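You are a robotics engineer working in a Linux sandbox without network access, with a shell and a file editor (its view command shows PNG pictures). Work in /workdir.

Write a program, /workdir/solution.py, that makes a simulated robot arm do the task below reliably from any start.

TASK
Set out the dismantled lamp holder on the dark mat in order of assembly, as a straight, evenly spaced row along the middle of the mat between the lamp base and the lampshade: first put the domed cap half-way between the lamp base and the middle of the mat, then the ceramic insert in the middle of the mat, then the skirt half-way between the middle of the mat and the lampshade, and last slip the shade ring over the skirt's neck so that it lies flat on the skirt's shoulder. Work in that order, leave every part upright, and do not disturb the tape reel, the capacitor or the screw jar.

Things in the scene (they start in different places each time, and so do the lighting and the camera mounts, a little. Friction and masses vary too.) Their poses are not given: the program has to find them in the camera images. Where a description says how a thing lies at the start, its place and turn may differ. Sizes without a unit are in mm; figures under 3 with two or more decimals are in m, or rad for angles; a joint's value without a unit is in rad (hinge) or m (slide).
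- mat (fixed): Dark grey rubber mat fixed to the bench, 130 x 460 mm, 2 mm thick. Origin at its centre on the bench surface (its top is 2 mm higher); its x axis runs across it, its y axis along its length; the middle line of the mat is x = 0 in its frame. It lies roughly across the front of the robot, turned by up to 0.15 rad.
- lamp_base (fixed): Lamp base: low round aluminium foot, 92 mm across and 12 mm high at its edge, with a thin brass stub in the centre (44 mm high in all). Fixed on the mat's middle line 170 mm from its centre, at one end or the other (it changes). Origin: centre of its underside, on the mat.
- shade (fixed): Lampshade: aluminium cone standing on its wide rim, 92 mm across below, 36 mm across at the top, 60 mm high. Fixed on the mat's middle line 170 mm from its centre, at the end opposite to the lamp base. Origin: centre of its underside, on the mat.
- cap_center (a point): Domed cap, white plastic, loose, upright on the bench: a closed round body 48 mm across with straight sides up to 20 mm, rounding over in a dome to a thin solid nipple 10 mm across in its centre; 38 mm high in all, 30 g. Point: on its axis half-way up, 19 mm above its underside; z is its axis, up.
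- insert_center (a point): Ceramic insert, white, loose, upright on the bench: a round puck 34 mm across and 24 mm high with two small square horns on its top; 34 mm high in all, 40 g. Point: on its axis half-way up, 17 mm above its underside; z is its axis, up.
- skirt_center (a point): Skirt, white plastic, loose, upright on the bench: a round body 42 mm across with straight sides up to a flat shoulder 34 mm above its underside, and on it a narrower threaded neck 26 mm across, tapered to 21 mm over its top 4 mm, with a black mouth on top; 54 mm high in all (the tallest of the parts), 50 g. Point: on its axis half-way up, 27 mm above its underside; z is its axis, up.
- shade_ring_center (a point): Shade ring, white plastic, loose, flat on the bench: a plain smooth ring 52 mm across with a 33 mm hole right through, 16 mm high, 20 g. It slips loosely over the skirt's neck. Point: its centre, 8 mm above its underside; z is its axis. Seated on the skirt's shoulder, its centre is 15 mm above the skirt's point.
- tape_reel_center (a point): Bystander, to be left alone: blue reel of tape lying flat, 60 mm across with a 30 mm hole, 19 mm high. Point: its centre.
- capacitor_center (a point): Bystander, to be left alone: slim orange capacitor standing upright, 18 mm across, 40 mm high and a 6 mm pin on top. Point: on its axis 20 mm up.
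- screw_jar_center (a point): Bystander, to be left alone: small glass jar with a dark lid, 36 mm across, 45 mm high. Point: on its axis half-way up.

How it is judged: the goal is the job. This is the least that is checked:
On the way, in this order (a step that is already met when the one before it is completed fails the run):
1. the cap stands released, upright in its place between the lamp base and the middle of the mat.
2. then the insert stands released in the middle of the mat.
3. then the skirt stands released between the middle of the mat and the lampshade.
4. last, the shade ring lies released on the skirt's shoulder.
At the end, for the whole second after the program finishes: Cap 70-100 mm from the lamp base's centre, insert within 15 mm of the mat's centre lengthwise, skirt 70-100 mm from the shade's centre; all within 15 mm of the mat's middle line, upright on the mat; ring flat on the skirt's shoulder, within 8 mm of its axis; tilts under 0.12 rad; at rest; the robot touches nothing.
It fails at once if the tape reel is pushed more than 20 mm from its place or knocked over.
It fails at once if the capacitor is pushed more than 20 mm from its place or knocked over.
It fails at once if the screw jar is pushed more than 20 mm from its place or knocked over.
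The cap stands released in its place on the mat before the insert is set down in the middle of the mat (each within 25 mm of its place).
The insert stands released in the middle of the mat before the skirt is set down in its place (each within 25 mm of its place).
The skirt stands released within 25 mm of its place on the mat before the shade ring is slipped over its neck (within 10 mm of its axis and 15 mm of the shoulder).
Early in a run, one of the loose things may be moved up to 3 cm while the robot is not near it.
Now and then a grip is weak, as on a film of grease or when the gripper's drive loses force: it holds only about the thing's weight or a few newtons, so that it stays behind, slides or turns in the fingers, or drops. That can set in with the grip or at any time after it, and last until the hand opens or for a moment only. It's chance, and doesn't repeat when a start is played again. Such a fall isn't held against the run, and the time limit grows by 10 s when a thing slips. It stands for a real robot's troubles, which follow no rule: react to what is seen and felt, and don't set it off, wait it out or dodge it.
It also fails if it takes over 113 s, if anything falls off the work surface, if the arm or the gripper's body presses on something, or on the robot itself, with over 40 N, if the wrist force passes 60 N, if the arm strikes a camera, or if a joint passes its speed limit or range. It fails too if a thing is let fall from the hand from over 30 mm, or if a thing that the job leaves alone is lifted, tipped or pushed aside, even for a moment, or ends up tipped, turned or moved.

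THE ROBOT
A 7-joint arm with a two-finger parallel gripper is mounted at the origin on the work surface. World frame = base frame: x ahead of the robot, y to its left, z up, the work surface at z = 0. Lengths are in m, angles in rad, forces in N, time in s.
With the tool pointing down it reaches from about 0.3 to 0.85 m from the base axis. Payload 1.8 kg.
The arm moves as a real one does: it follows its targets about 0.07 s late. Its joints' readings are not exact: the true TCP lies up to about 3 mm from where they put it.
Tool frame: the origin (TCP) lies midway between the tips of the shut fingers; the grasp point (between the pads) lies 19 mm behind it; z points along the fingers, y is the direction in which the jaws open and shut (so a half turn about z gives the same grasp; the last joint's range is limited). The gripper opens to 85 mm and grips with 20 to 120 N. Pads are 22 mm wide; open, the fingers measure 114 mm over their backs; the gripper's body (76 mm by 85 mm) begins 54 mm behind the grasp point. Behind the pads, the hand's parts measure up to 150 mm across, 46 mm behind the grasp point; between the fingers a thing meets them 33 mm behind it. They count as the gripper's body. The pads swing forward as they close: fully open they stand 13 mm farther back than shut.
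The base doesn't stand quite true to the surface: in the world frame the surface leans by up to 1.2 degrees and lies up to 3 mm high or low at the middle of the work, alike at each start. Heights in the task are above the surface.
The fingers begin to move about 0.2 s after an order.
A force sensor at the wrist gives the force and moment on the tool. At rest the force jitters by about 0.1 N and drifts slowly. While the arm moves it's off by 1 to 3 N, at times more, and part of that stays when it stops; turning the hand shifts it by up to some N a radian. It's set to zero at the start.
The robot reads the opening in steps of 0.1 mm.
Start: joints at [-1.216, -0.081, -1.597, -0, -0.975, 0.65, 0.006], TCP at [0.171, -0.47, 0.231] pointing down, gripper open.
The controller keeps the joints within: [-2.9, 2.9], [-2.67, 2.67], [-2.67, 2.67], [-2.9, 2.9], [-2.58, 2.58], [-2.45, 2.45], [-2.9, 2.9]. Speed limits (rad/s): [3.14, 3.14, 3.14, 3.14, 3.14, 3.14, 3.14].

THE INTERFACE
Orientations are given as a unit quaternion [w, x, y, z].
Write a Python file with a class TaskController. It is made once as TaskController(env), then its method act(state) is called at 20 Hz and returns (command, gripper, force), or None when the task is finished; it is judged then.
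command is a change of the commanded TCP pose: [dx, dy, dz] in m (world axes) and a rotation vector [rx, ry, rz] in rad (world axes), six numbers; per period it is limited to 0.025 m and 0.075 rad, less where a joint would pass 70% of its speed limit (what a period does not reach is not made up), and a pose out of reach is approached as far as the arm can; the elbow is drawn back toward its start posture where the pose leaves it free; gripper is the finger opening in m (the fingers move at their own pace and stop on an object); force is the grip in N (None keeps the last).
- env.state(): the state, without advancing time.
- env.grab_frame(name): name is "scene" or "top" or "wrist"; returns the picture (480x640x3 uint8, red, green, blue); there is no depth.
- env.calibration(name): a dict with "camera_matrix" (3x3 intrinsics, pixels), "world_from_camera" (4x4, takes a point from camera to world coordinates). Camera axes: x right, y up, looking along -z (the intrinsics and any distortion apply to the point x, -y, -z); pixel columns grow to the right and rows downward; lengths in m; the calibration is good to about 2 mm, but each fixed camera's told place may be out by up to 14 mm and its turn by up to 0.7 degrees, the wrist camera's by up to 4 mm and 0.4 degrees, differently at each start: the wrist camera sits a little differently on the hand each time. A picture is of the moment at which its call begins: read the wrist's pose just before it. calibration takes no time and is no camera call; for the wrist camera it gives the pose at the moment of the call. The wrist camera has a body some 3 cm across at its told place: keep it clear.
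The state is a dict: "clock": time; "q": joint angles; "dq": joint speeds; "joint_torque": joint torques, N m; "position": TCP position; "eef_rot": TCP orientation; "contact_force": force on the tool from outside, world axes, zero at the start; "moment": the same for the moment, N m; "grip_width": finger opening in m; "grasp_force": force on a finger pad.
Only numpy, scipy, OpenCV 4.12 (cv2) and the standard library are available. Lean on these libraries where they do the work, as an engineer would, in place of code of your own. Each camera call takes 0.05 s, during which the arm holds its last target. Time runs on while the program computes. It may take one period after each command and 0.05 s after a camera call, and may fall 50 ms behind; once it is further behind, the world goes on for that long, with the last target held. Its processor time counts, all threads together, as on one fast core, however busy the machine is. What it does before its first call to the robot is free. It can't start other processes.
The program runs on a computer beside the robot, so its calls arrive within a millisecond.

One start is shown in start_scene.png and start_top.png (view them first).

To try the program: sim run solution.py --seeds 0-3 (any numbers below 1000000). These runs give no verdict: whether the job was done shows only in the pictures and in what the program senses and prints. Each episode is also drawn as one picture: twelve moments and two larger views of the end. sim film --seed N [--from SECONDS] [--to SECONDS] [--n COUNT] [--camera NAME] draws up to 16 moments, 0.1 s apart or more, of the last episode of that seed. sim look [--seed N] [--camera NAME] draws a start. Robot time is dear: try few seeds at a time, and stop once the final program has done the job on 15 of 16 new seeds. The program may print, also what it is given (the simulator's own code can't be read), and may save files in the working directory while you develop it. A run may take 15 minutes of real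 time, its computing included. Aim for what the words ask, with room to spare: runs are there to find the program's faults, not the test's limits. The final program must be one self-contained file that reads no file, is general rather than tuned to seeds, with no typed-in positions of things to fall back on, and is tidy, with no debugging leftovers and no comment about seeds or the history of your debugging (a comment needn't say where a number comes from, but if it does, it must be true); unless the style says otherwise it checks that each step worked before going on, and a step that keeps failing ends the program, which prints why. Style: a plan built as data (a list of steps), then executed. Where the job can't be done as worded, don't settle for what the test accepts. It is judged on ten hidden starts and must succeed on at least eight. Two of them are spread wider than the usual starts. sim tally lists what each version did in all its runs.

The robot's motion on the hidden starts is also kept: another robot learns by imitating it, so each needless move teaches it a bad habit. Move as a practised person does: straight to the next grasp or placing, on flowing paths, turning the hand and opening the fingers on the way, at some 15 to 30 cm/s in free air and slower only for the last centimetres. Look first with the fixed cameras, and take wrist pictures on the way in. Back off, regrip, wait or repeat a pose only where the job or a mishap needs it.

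View /workdir/start_scene.png

View /workdir/start_top.png

```bash
cd /workdir; ls -la; sim --help; nproc; python3 -c "import numpy, scipy, cv2; print(numpy.__version__, scipy.__version__, cv2.__version__)"
```

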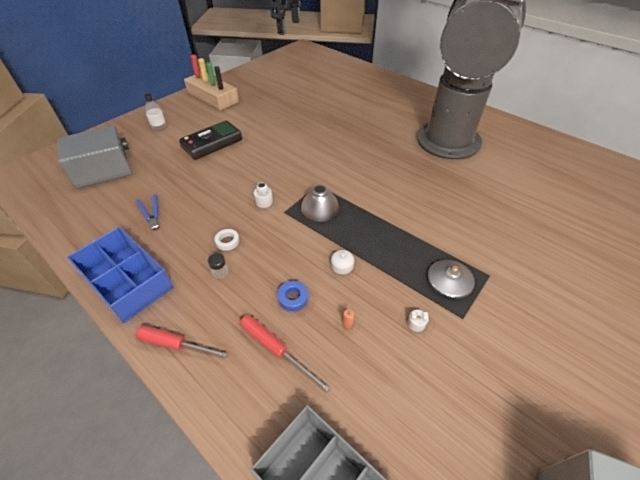

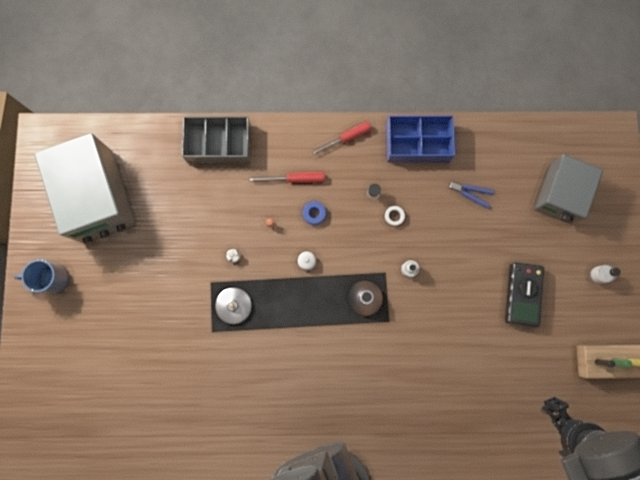

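```text
total 788
drwxr-xr-x  3 agent agent   4096 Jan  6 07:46 .
drwxr-xr-x 23 root  root    4096 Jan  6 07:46 ..
drwxr-xr-x  2 agent agent   4096 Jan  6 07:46 pics
-rw-r--r--  1 agent agent 412696 Jan  1  1970 start_scene.png
-rw-r--r--  1 agent agent 376907 Jan  1  1970 start_top.png
usage: sim [-h] {run,look,film,tally} ...

positional arguments:
  {run,look,film,tally}

options:
  -h, --help            show this help message and exit
4
2.3.5 1.16.1 4.12.0
```

```bash
cd /workdir; sim run --help; sim look --help; sim film --help; for s in 1 2 3 4 5 6; do sim look --seed $s; done; ls pics
```

```text
usage: sim run [-h] [--seeds SEEDS] [--film] program

positional arguments:
  program

options:
  -h, --help     show this help message and exit
  --seeds SEEDS
  --film
usage: sim look [-h] [--seed SEED] [--camera CAMERA]

options:
  -h, --help       show this help message and exit
  --seed SEED
  --camera CAMERA
usage: sim film [-h] [--seed SEED] [--from START] [--to STOP] [--n N]
                [--camera CAMERA]

options:
  -h, --help       show this help message and exit
  --seed SEED
  --from START
  --to STOP
  --n N
  --camera CAMERA
picture: /workdir/pics/look_1.png
picture: /workdir/pics/look_2.png
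picture: /workdir/pics/look_3.png
picture: /workdir/pics/look_4.png
picture: /workdir/pics/look_5.png
picture: /workdir/pics/look_6.png
look_1.png
look_2.png
look_3.png
look_4.png
look_5.png
look_6.png
```

```bash
cd /workdir; python3 -c "
import cv2,numpy as np
ims=[cv2.imread(f'pics/look_{i}.png') for i in range(1,7)]
print(ims[0].shape)
cv2.imwrite('pics/m.png',np.vstack([np.hstack(ims[:2]),np.hstack(ims[2:4]),np.hstack(ims[4:])]))"
```

View /workdir/pics/m.png

```text
(480, 640, 3)
```

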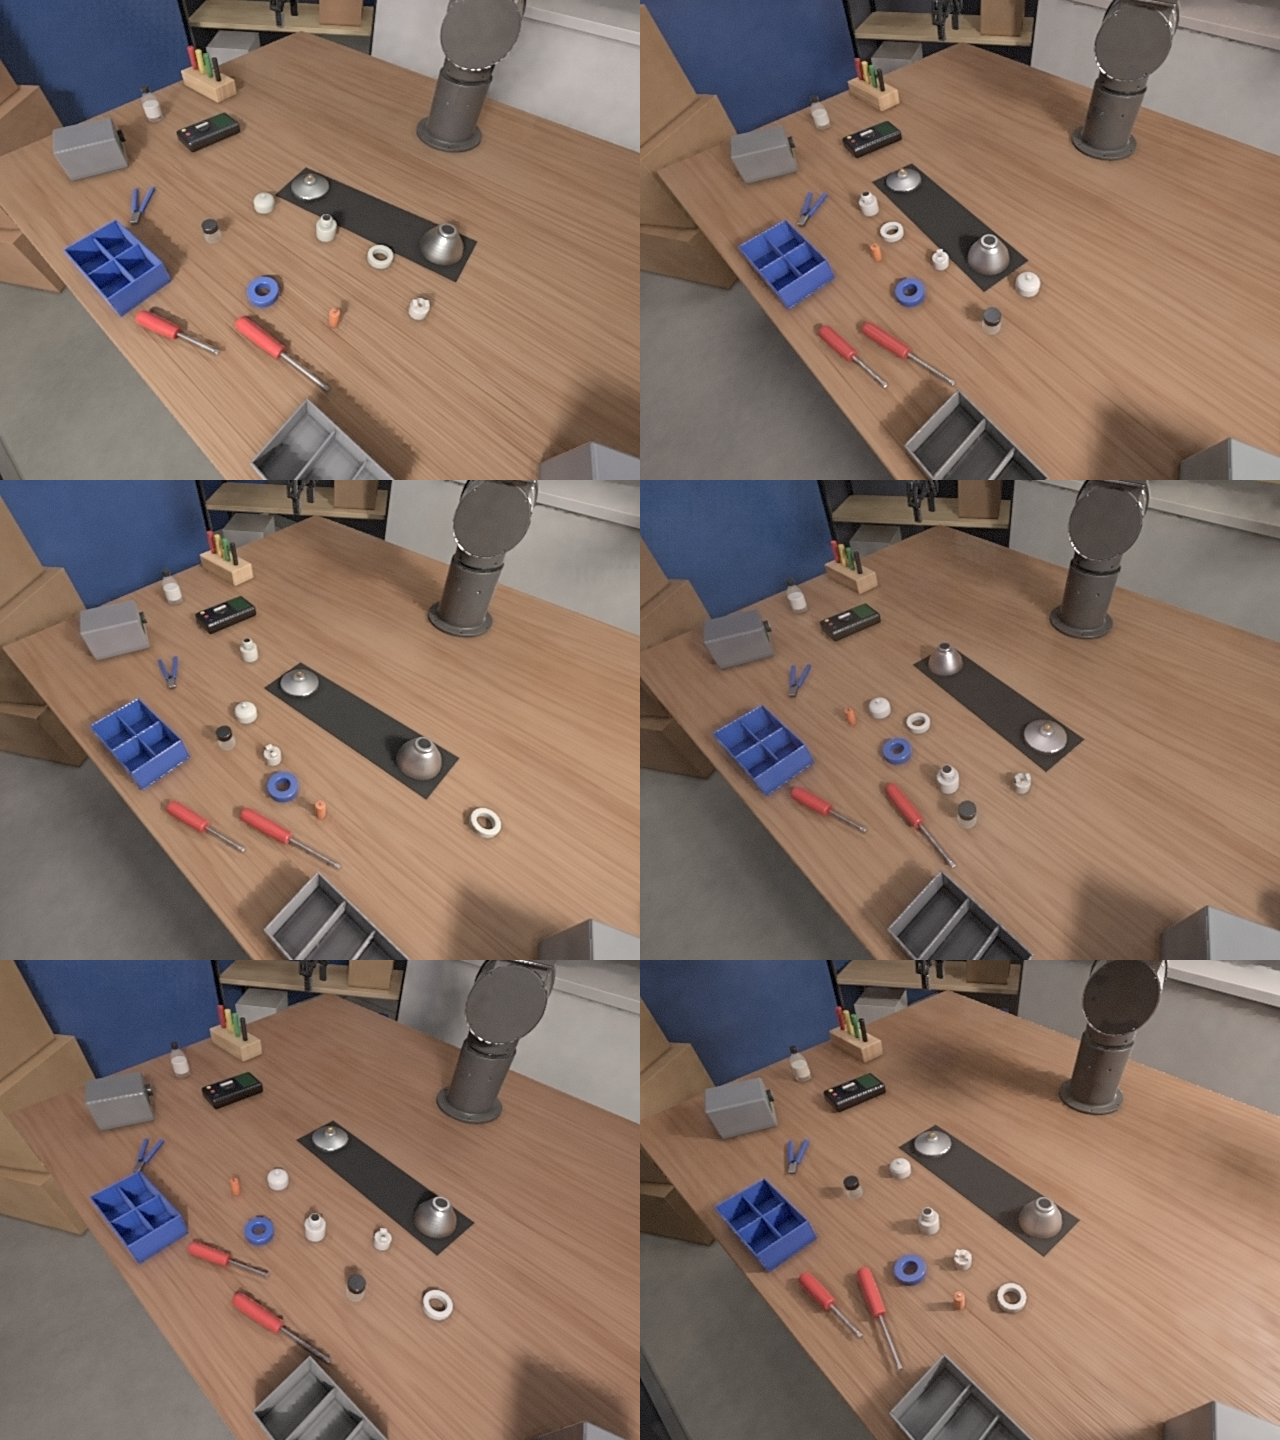

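```bash
cd /workdir; mkdir -p data; cat > probe.py <<'E'
import numpy as np, pickle, os, time
class TaskController:
    def __init__(s, env):
        s.env=env
        d={'state':env.state()}
        for n in ('scene','top','wrist'):
            c=env.calibration(n); d[n]=(env.grab_frame(n),c)
        k=len([f for f in os.listdir('data') if f.startswith('p')])
        pickle.dump(d,open(f'data/p{time.time_ns()}_{os.getpid()}.pkl','wb'))
        np.set_printoptions(precision=4,suppress=True)
        print(d['state']); 
        for n in ('scene','top','wrist'): print(n,d[n][1])
    def act(s,st): return None
E
sim run probe.py --seeds 0; ls data pics
```

```text
seed 0: ran (1.45 s)
  peaks (forces smoothed over 0.04 s; joint_speed as a share of its limit): {'wrist_N': 0.89, 'joint_speed': 0.01}
  printed:
    {'clock': 0.0, 'q': array([-1.2159, -0.0757, -1.609 ,  0.0013, -0.9773,  0.6503,  0.0062]), 'dq': array([-0.0032,  0.0191, -0.0343,  0.0042, -0.0107,  0.0106,  0.0003]), 'joint_torque': array([  0.1658, -34.2203,  36.9235,  -1.7159,   2.1068,   0.0536,
             0.0108]), 'position': array([ 0.1692, -0.4638,  0.2222]), 'eef_rot': array([-0.006 ,  0.819 , -0.5737, -0.0076]), 'contact_force': array([0., 0., 0.]), 'moment': array([-0.0035, -0.0023, -0.0053]), 'grasp_force': 0.0, 'grip_width': 0.08544600000000001}
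    scene {'camera_matrix': array([[369.8376,   0.    , 320.9012],
           [  0.    , 369.8376, 244.7608],
           [  0.    ,   0.    ,   1.    ]]), 'world_from_camera': array([[-0.6989, -0.5446,  0.4636,  0.9478],
           [ 0.7151, -0.5412,  0.4423,  0.3653],
           [ 0.01  ,  0.6407,  0.7678,  0.646 ],
           [ 0.    ,  0.    ,  0.    ,  1.    ]])}
    top {'camera_matrix': array([[562.564 ,   0.    , 324.3402],
           [  0.    , 562.564 , 240.0542],
           [  0.    ,   0.    ,   1.    ]]), 'world_from_camera': array([[-0.013 ,  0.9876, -0.1565,  0.3845],
           [-0.9999, -0.0117,  0.0089,  0.0166],
           [ 0.007 ,  0.1566,  0.9876,  1.4399],
           [ 0.    ,  0.    ,  0.    ,  1.    ]])}
    wrist {'camera_matrix': array([[498.9003,   0.    , 315.5321],
           [  0.    , 498.9003, 247.906 ],
           [  0.    ,   0.    ,   1.    ]]), 'world_from_camera': array([[-0.9396,  0.3221,  0.1157,  0.2089],
           [-0.3422, -0.8836, -0.3195, -0.5386],
           [-0.0007, -0.3398,  0.9405,  0.3639],
           [ 0.    ,  0.    ,  0.    ,  1.    ]])}
1 run
data:
p1799221676454379795_1225.pkl

pics:
look_1.png
look_2.png
look_3.png
look_4.png
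look_5.png
look_6.png
m.png
```

```bash
cd /workdir; mv data/p1*.pkl data/s0.pkl; python3 -c "
import pickle,cv2,numpy as np
from scipy.spatial.transform import Rotation as R
np.set_printoptions(precision=4,suppress=True)
d=pickle.load(open('data/s0.pkl','rb'));s=d['state']
T=np.eye(4);T[:3,:3]=R.from_quat(s['eef_rot'],scalar_first=True).as_matrix();T[:3,3]=s['position']
print(T);print(np.linalg.inv(T)@d['wrist'][1]['world_from_camera'])
a=np.hstack([d['wrist'][0],d['top'][0]])
b=cv2.resize(d['top'][0][170:350,180:500],None,fx=4,fy=4,interpolation=cv2.INTER_CUBIC)
cv2.imwrite('pics/m.png',np.vstack([a,b])[...,::-1])"
```

View /workdir/pics/m.png

```text
[[ 0.3417 -0.9398 -0.0055  0.1692]
 [-0.9396 -0.3417  0.0185 -0.4638]
 [-0.0193 -0.0012 -0.9998  0.2222]
 [ 0.      0.      0.      1.    ]]
[[ 0.0005  0.9469  0.3215  0.0811]
 [ 1.     -0.0003 -0.0006 -0.0119]
 [-0.0005  0.3215 -0.9469 -0.1433]
 [ 0.      0.      0.      1.    ]]
```

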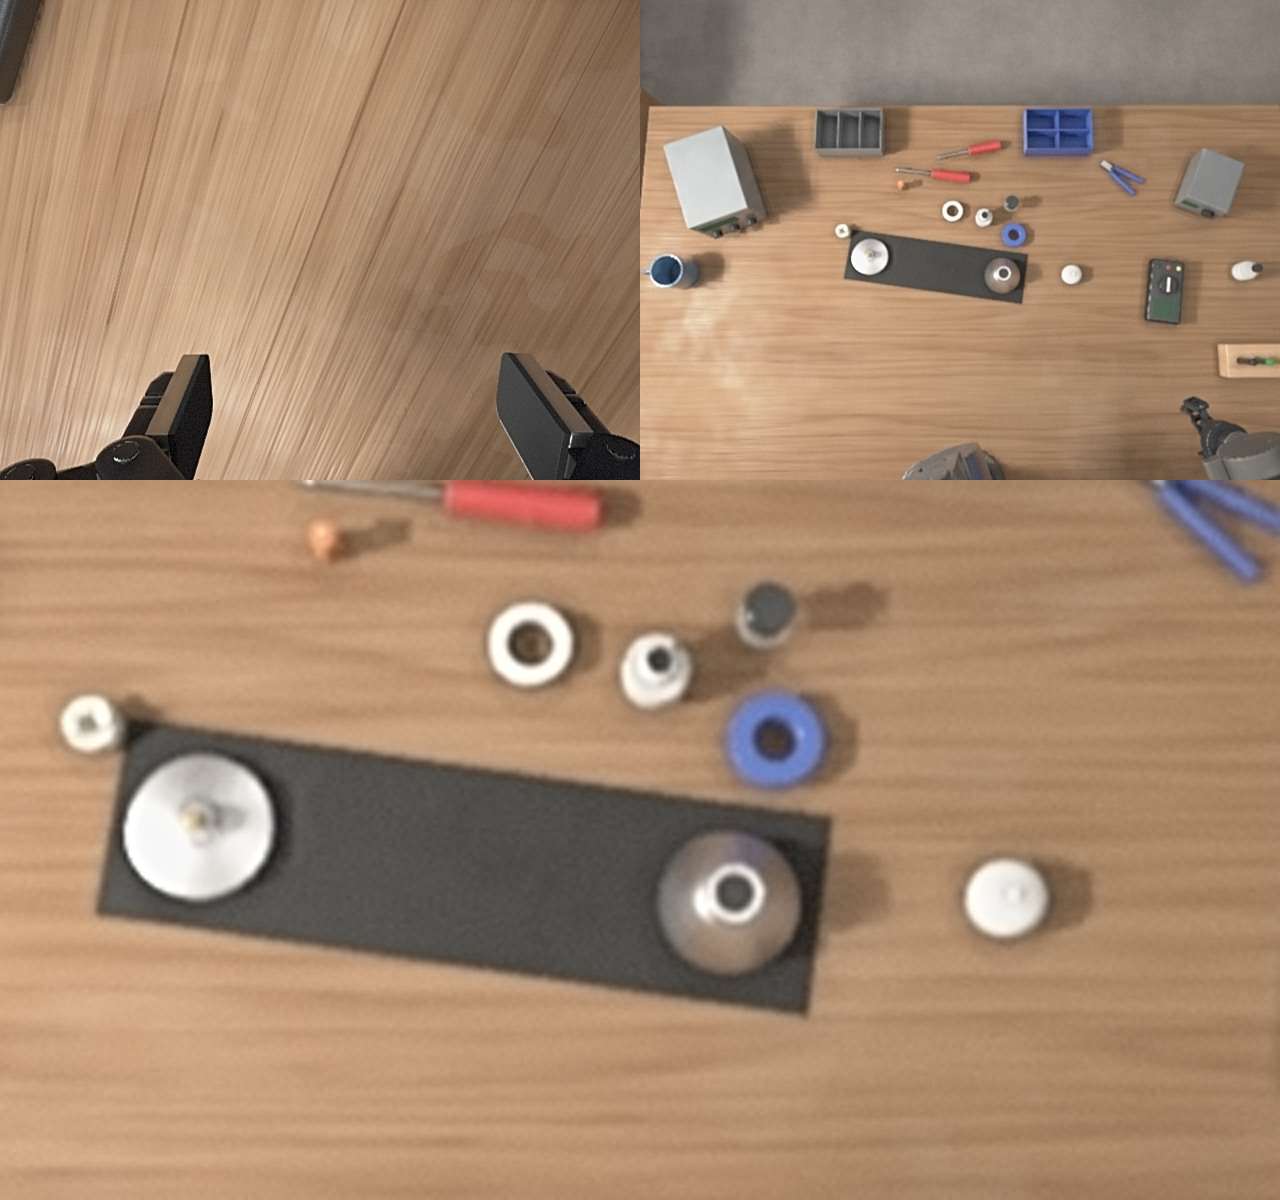

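```bash
cd /workdir; cat > probe.py <<'E'
import numpy as np, pickle, os, time
class TaskController:
    def __init__(s, env):
        d={'state':env.state()}
        for n in ('wrist','scene','top'):
            c=env.calibration(n); d[n]=(env.grab_frame(n),c)
        f=f'data/p{time.time_ns()}_{os.getpid()}.pkl'
        pickle.dump(d,open(f,'wb')); print('FILE',f)
    def act(s,st): return None
E
time sim run probe.py --seeds 1-23 > log.txt; python3 - <<'E'
import re,os
for s,f in re.findall(r'seed (\d+):.*?FILE (\S+)',open('log.txt').read(),re.S): os.rename(f,f'data/s{s}.pkl')
import pickle,cv2,numpy as np
ims=[pickle.load(open(f'data/s{i}.pkl','rb'))['top'][0][130:380,130:510] for i in range(24)]
cv2.imwrite('pics/m.png',np.vstack([np.hstack(ims[i:i+4]) for i in range(0,24,4)])[...,::-1])
E
head -8 log.txt
```

View /workdir/pics/m.png

```text
seed 1: ran (1.45 s)
  peaks (forces smoothed over 0.04 s; joint_speed as a share of its limit): {'wrist_N': 0.89, 'joint_speed': 0.01}
  printed:
    FILE data/p1799221746444298929_1424.pkl
seed 2: ran (1.45 s)
  peaks (forces smoothed over 0.04 s; joint_speed as a share of its limit): {'wrist_N': 0.89, 'joint_speed': 0.01}
  printed:
    FILE data/p1799221746425237833_1429.pkl

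real	0m21.708s
user	0m0.032s
sys	0m0.000s
```

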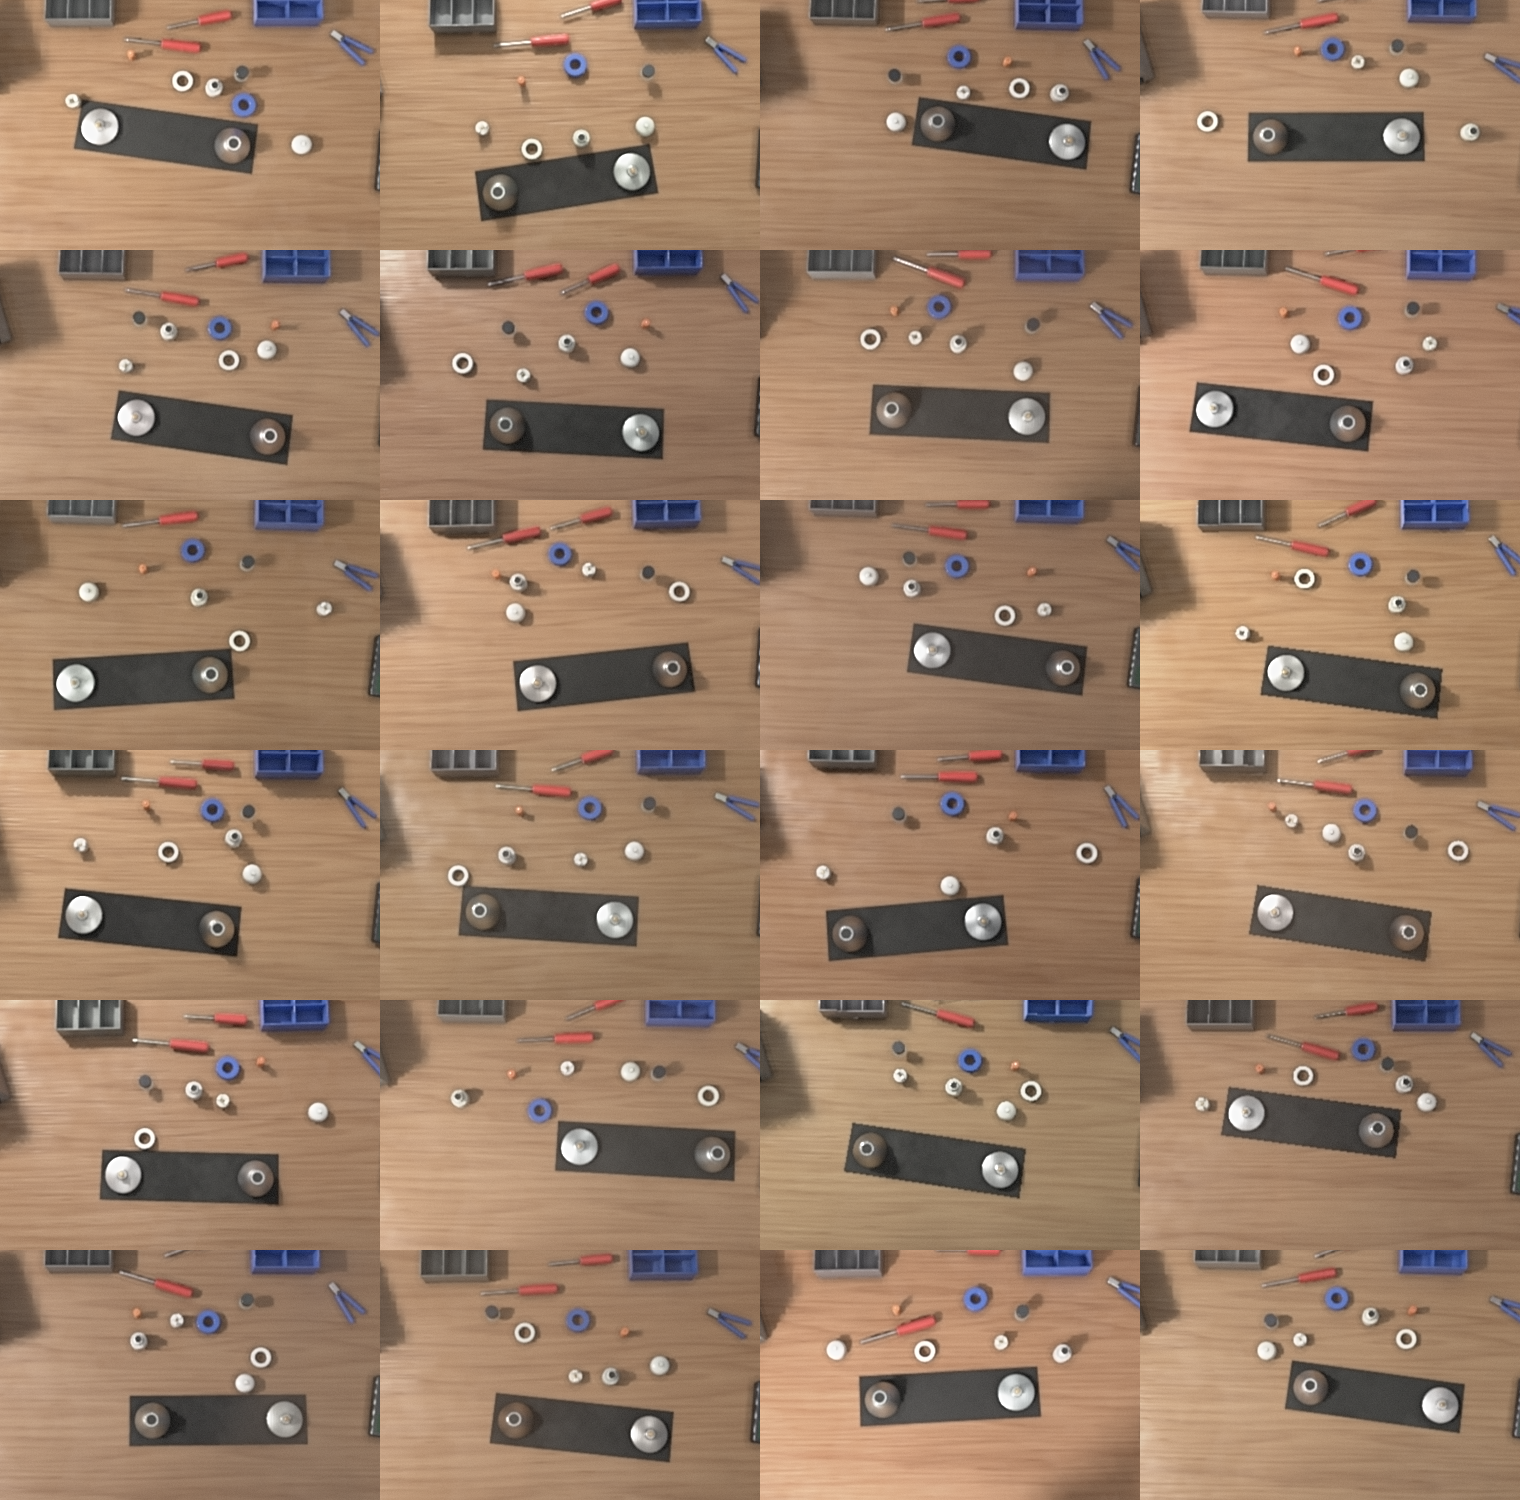

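```bash
cd /workdir; python3 - <<'E'
import pickle,cv2,numpy as np
np.set_printoptions(precision=3,suppress=True,linewidth=150)
rows=[]
for i in (0,5,6,15,18,22):
    d=pickle.load(open(f'data/s{i}.pkl','rb'))
    im=d['top'][0][130:380,130:510]
    f=cv2.GaussianBlur(im.astype(np.float32),(0,0),0.7)+4
    bg=cv2.medianBlur(im,71).astype(np.float32)+4
    w=np.median(f.reshape(-1,3),0)
    c=np.log(f[...,0]/f[...,2])/np.log(w[0]/w[2])
    b=f[...,2]/w[2]
    g=lambda a,lo,hi:cv2.cvtColor(np.clip((a-lo)/(hi-lo)*255,0,255).astype(np.uint8),cv2.COLOR_GRAY2RGB)
    rows.append(np.hstack([im,g(c,-0.5,2),g(b,0,2.5),g(f[...,0]/w[0],0,1.5)]))
    print(i,w,d['top'][1]['camera_matrix'][[0,0,1],[0,2,2]],d['top'][1]['world_from_camera'][:3,3],d['wrist'][1]['camera_matrix'][[0,0,1],[0,2,2]],d['wrist'][1]['world_from_camera'][:3,3])
cv2.imwrite('pics/m.png',np.vstack(rows)[...,::-1])
ims=[cv2.resize(pickle.load(open(f'data/s{i}.pkl','rb'))['wrist'][0][320:480,120:640],None,fx=1.5,fy=1.5) for i in range(12)]
cv2.imwrite('pics/m2.png',np.vstack([np.hstack(ims[i:i+2]) for i in range(0,12,2)])[...,::-1])
E
```

View /workdir/pics/m.png

View /workdir/pics/m2.png

```text
0 [179.983 143.374 113.309] [562.564 324.34  240.054] [0.385 0.017 1.44 ] [498.9   315.532 247.906] [ 0.209 -0.539  0.364]
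5 [155.455 123.937 101.917] [562.564 324.34  240.054] [0.371 0.039 1.444] [498.9   315.532 247.906] [ 0.209 -0.539  0.364]
6 [159.999 127.695 103.19 ] [562.564 324.34  240.054] [0.395 0.016 1.453] [498.9   315.532 247.906] [ 0.209 -0.539  0.364]
15 [181.194 145.218 113.599] [562.564 324.34  240.054] [0.373 0.031 1.466] [498.9   315.532 247.906] [ 0.209 -0.539  0.364]
18 [163.11  136.32  107.086] [562.564 324.34  240.054] [0.384 0.01  1.454] [498.9   315.532 247.906] [ 0.209 -0.539  0.364]
22 [190.032 146.396 117.469] [562.564 324.34  240.054] [0.36  0.012 1.438] [498.9   315.532 247.906] [ 0.209 -0.539  0.364]
```

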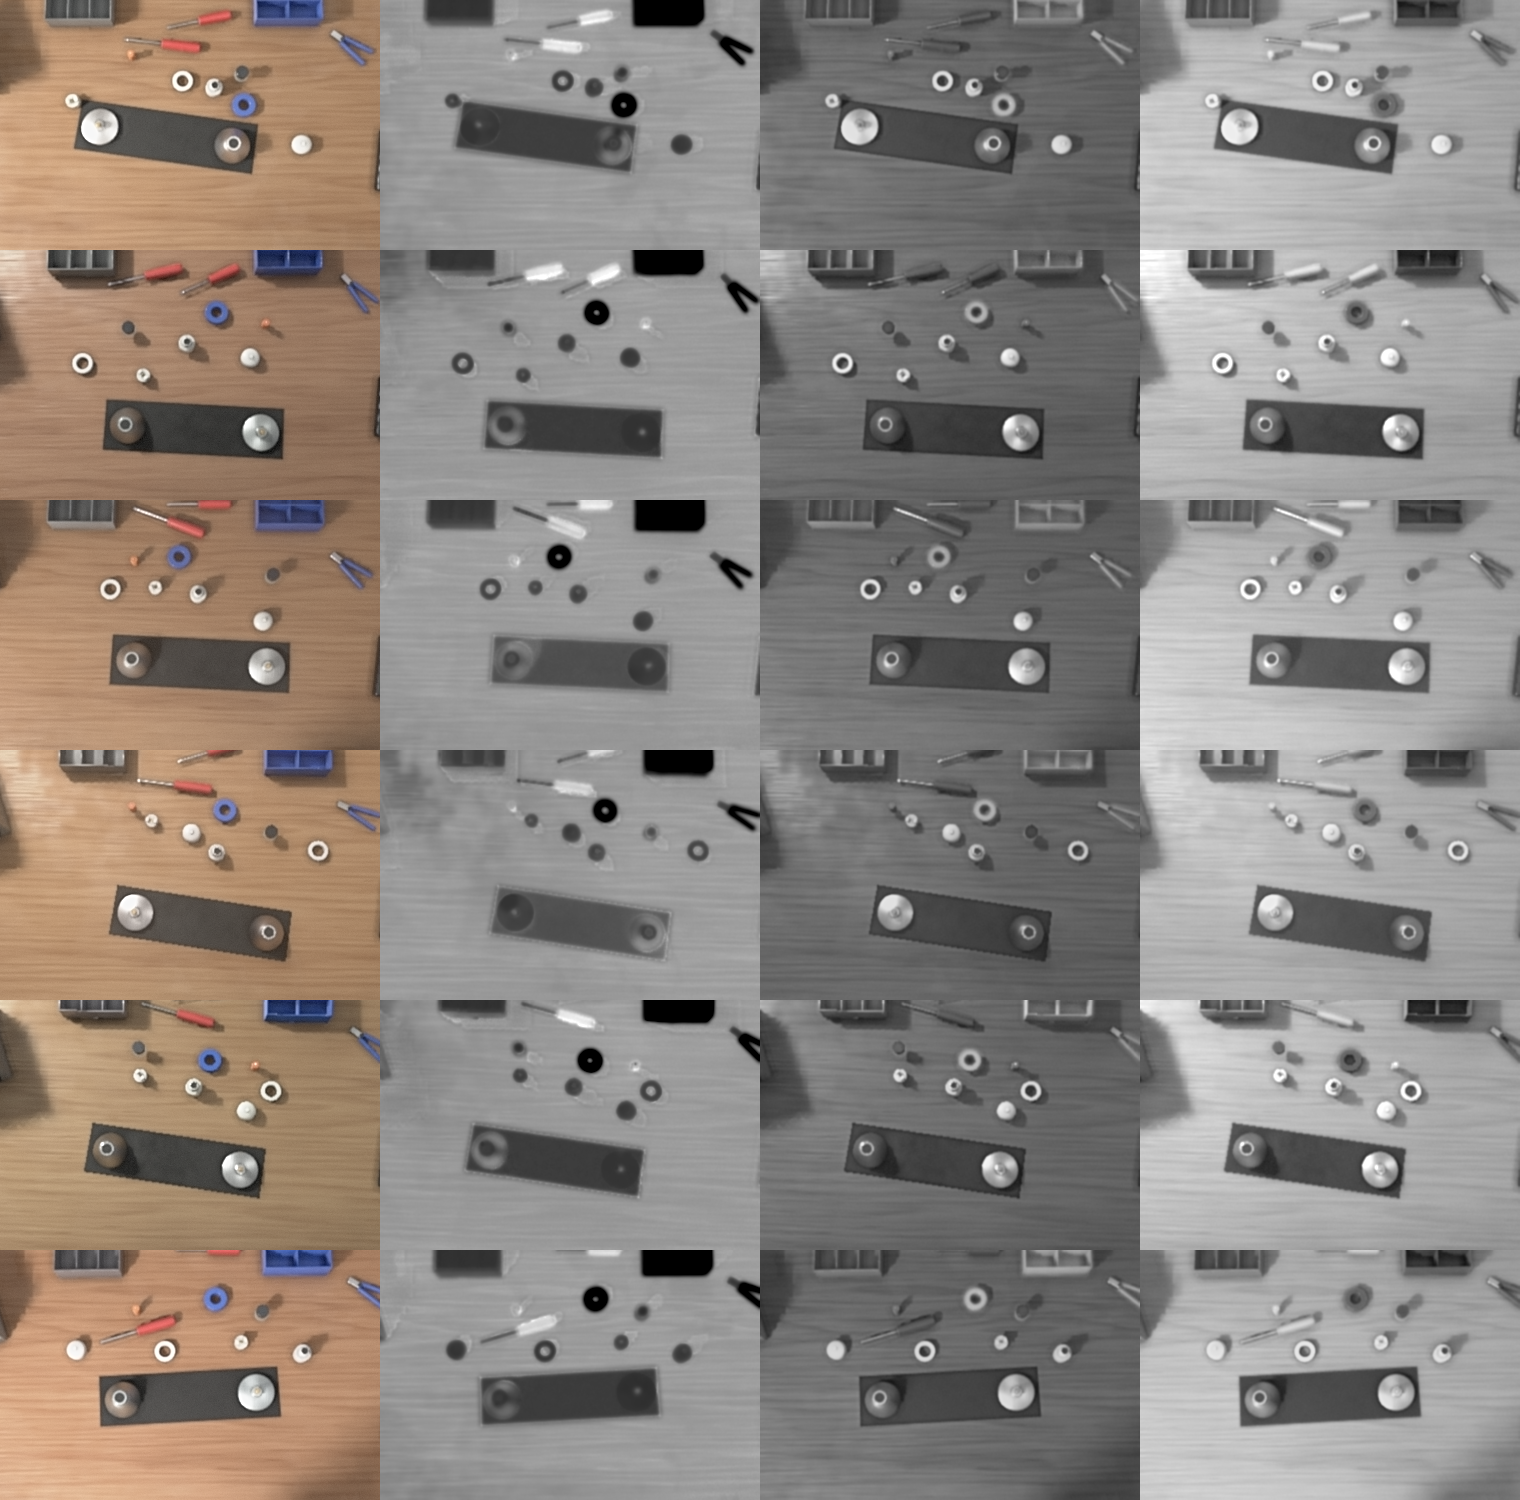

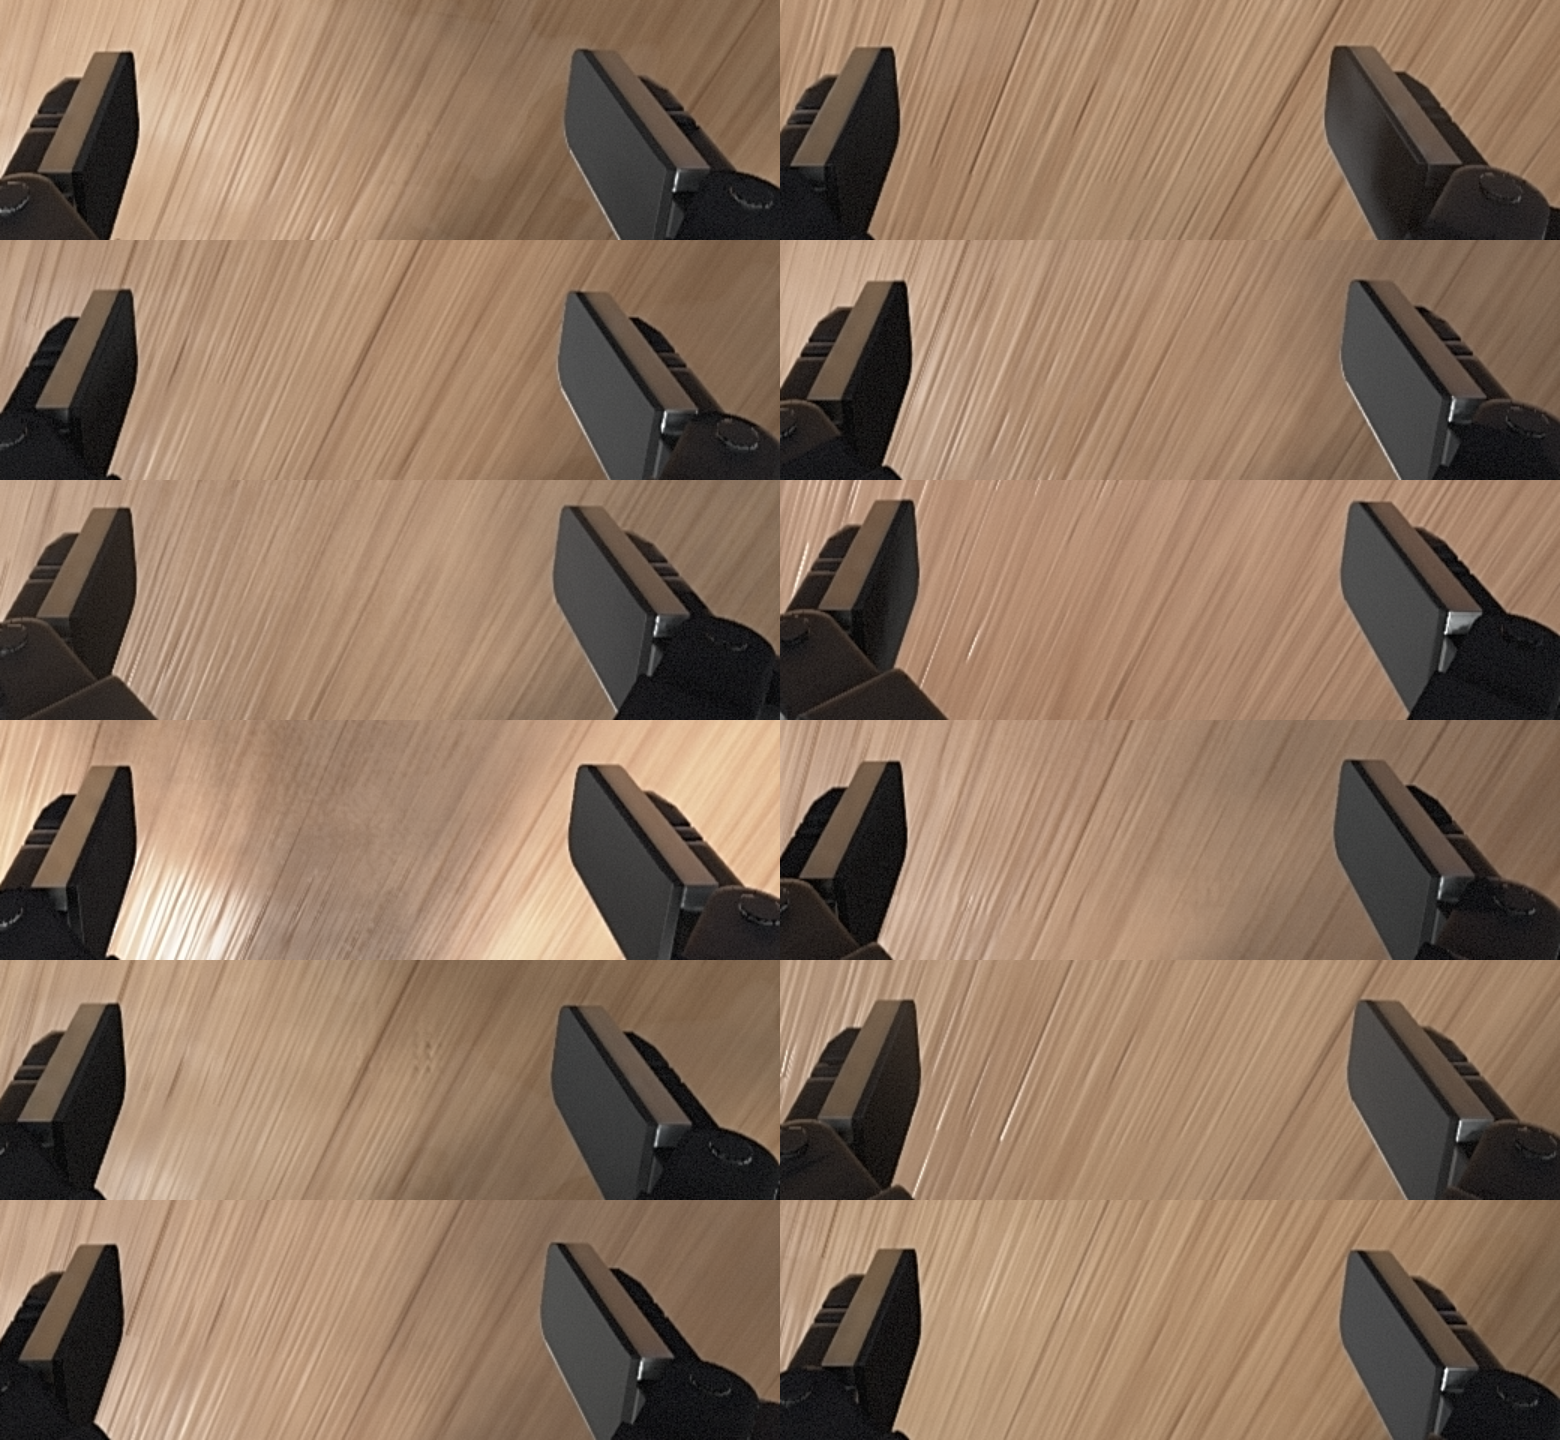

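```bash
cd /workdir; cat > probe2.py <<'E'
import numpy as np, pickle, cv2, time
from scipy.spatial.transform import Rotation as R
def down(yaw): return R.from_euler('z',yaw)*R.from_euler('x',np.pi)
class TaskController:
    def __init__(s, env):
        s.env=env; s.log=[]; s.fr=[]; s.st=env.state()
        s.p=s.st['position'].copy(); s.r=R.from_quat(s.st['eef_rot'],scalar_first=True); s.w=0.085
        s.g=s.run()
    def snap(s,n='wrist'):
        st=s.env.state(); c=s.env.calibration(n); s.fr.append((n,st,c,s.env.grab_frame(n)))
    def go(s,p,yaw,T):
        p0=s.p.copy(); r0=s.r; dr=(down(yaw)*r0.inv()).as_rotvec(); n=int(T*20)
        for i in range(1,n+1):
            u=i/n; u=u*u*(3-2*u)
            q=p0+u*(np.array(p)-p0); r=R.from_rotvec(dr*u)*r0
            c=np.r_[q-s.p,(r*s.r.inv()).as_rotvec()]; s.p=q; s.r=r
            yield c
    def wait(s,n):
        for i in range(n): yield np.zeros(6)
    def run(s):
        s.snap(); s.snap('top')
        _,_,c,im=s.fr[-1]; K=c['camera_matrix'];T=c['world_from_camera']
        w=np.median(im[130:380,130:510].reshape(-1,3),0)
        m=((im[...,2]>1.45*w[2])&(im[...,0]>1.05*w[0])).astype(np.uint8); m[:175]=0;m[330:]=0;m[:,:170]=0;m[:,490:]=0
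        n,l,stt,ce=cv2.connectedComponentsWithStats(m)
        P=[]
        for a,(u,v) in zip(stt[1:],ce[1:]):
            if 60<a[4]<400 and 0.7<a[2]/a[3]<1.4:
                d=T[:3,:3]@[(u-K[0,2])/K[0,0],-(v-K[1,2])/K[1,1],-1]; P.append(T[:3,3]+d*(0.02-T[2,3])/d[2])
        P.sort(key=lambda p:p[1]); print(np.round(P,3))
        yield from s.wait(10)
        for p in P:
            yield from s.go([p[0],p[1],0.14],-np.pi/2,max(.6,np.linalg.norm(p[:2]-s.p[:2])/0.2)); s.snap()
            yield from s.go([p[0],p[1],0.075],-np.pi/2,0.6); yield from s.wait(4); s.snap()
        yield from s.go([p[0],p[1],0.1],0,1.8); yield from s.wait(4); s.snap()
        yield from s.go([p[0],p[1],0.1],np.pi/2,1.8); yield from s.wait(4); s.snap()
        yield from s.go([0.5,0,0.15],0,2); yield from s.wait(4); s.snap(); s.snap('top'); s.snap('scene')
        s.w=0.0; yield from s.wait(20); s.snap()
        s.w=0.06; yield from s.wait(20); s.snap()
    def act(s,st):
        s.st=st; s.log.append((st,s.p.copy(),s.r.as_quat(),s.w))
        c=next(s.g,None)
        if c is None:
            f=f'data/m{time.time_ns()}.pkl'; pickle.dump((s.log,s.fr),open(f,'wb')); print('FILE',f); return None
        return c,s.w,40
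E
time sim run probe2.py --seeds 0-1 | tee log.txt; python3 - <<'E'
import re,os
for s,f in re.findall(r'seed (\d+):.*?FILE (\S+)',open('log.txt').read(),re.S): os.rename(f,f'data/m{s}.pkl')
import pickle,cv2,numpy as np
for s in (0,1):
    log,fr=pickle.load(open(f'data/m{s}.pkl','rb'))
    ims=[f[3] for f in fr[2:]]
    while len(ims)%3: ims.append(ims[0]*0)
    cv2.imwrite(f'pics/m{s}.png',np.vstack([np.hstack(ims[i:i+3]) for i in range(0,len(ims),3)])[...,::-1])
E
```

View /workdir/pics/m0.png

```text
seed 0: ran (20.55 s)
  peaks (forces smoothed over 0.04 s; joint_speed as a share of its limit): {'wrist_N': 1.99, 'joint_speed': 0.42}
  printed:
    [[ 0.519 -0.264  0.02 ]
     [ 0.522 -0.088  0.02 ]
     [ 0.666 -0.042  0.02 ]
     [ 0.687  0.035  0.02 ]
     [ 0.638  0.317  0.02 ]]
    FILE data/m1799221849576208693.pkl
seed 1: ran (20.25 s)
  peaks (forces smoothed over 0.04 s; joint_speed as a share of its limit): {'wrist_N': 2.86, 'joint_speed': 0.42}
  printed:
    [[ 0.554 -0.149  0.02 ]
     [ 0.53   0.017  0.02 ]
     [ 0.498  0.143  0.02 ]
     [ 0.395  0.229  0.02 ]
     [ 0.556  0.271  0.02 ]]
    FILE data/m1799221849820377249.pkl
seed 0 drawn, picture: /workdir/pics/film_26_0.png
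seed 1 drawn, picture: /workdir/pics/film_26_1.png
2 run

real	0m19.907s
user	0m0.024s
sys	0m0.009s
```

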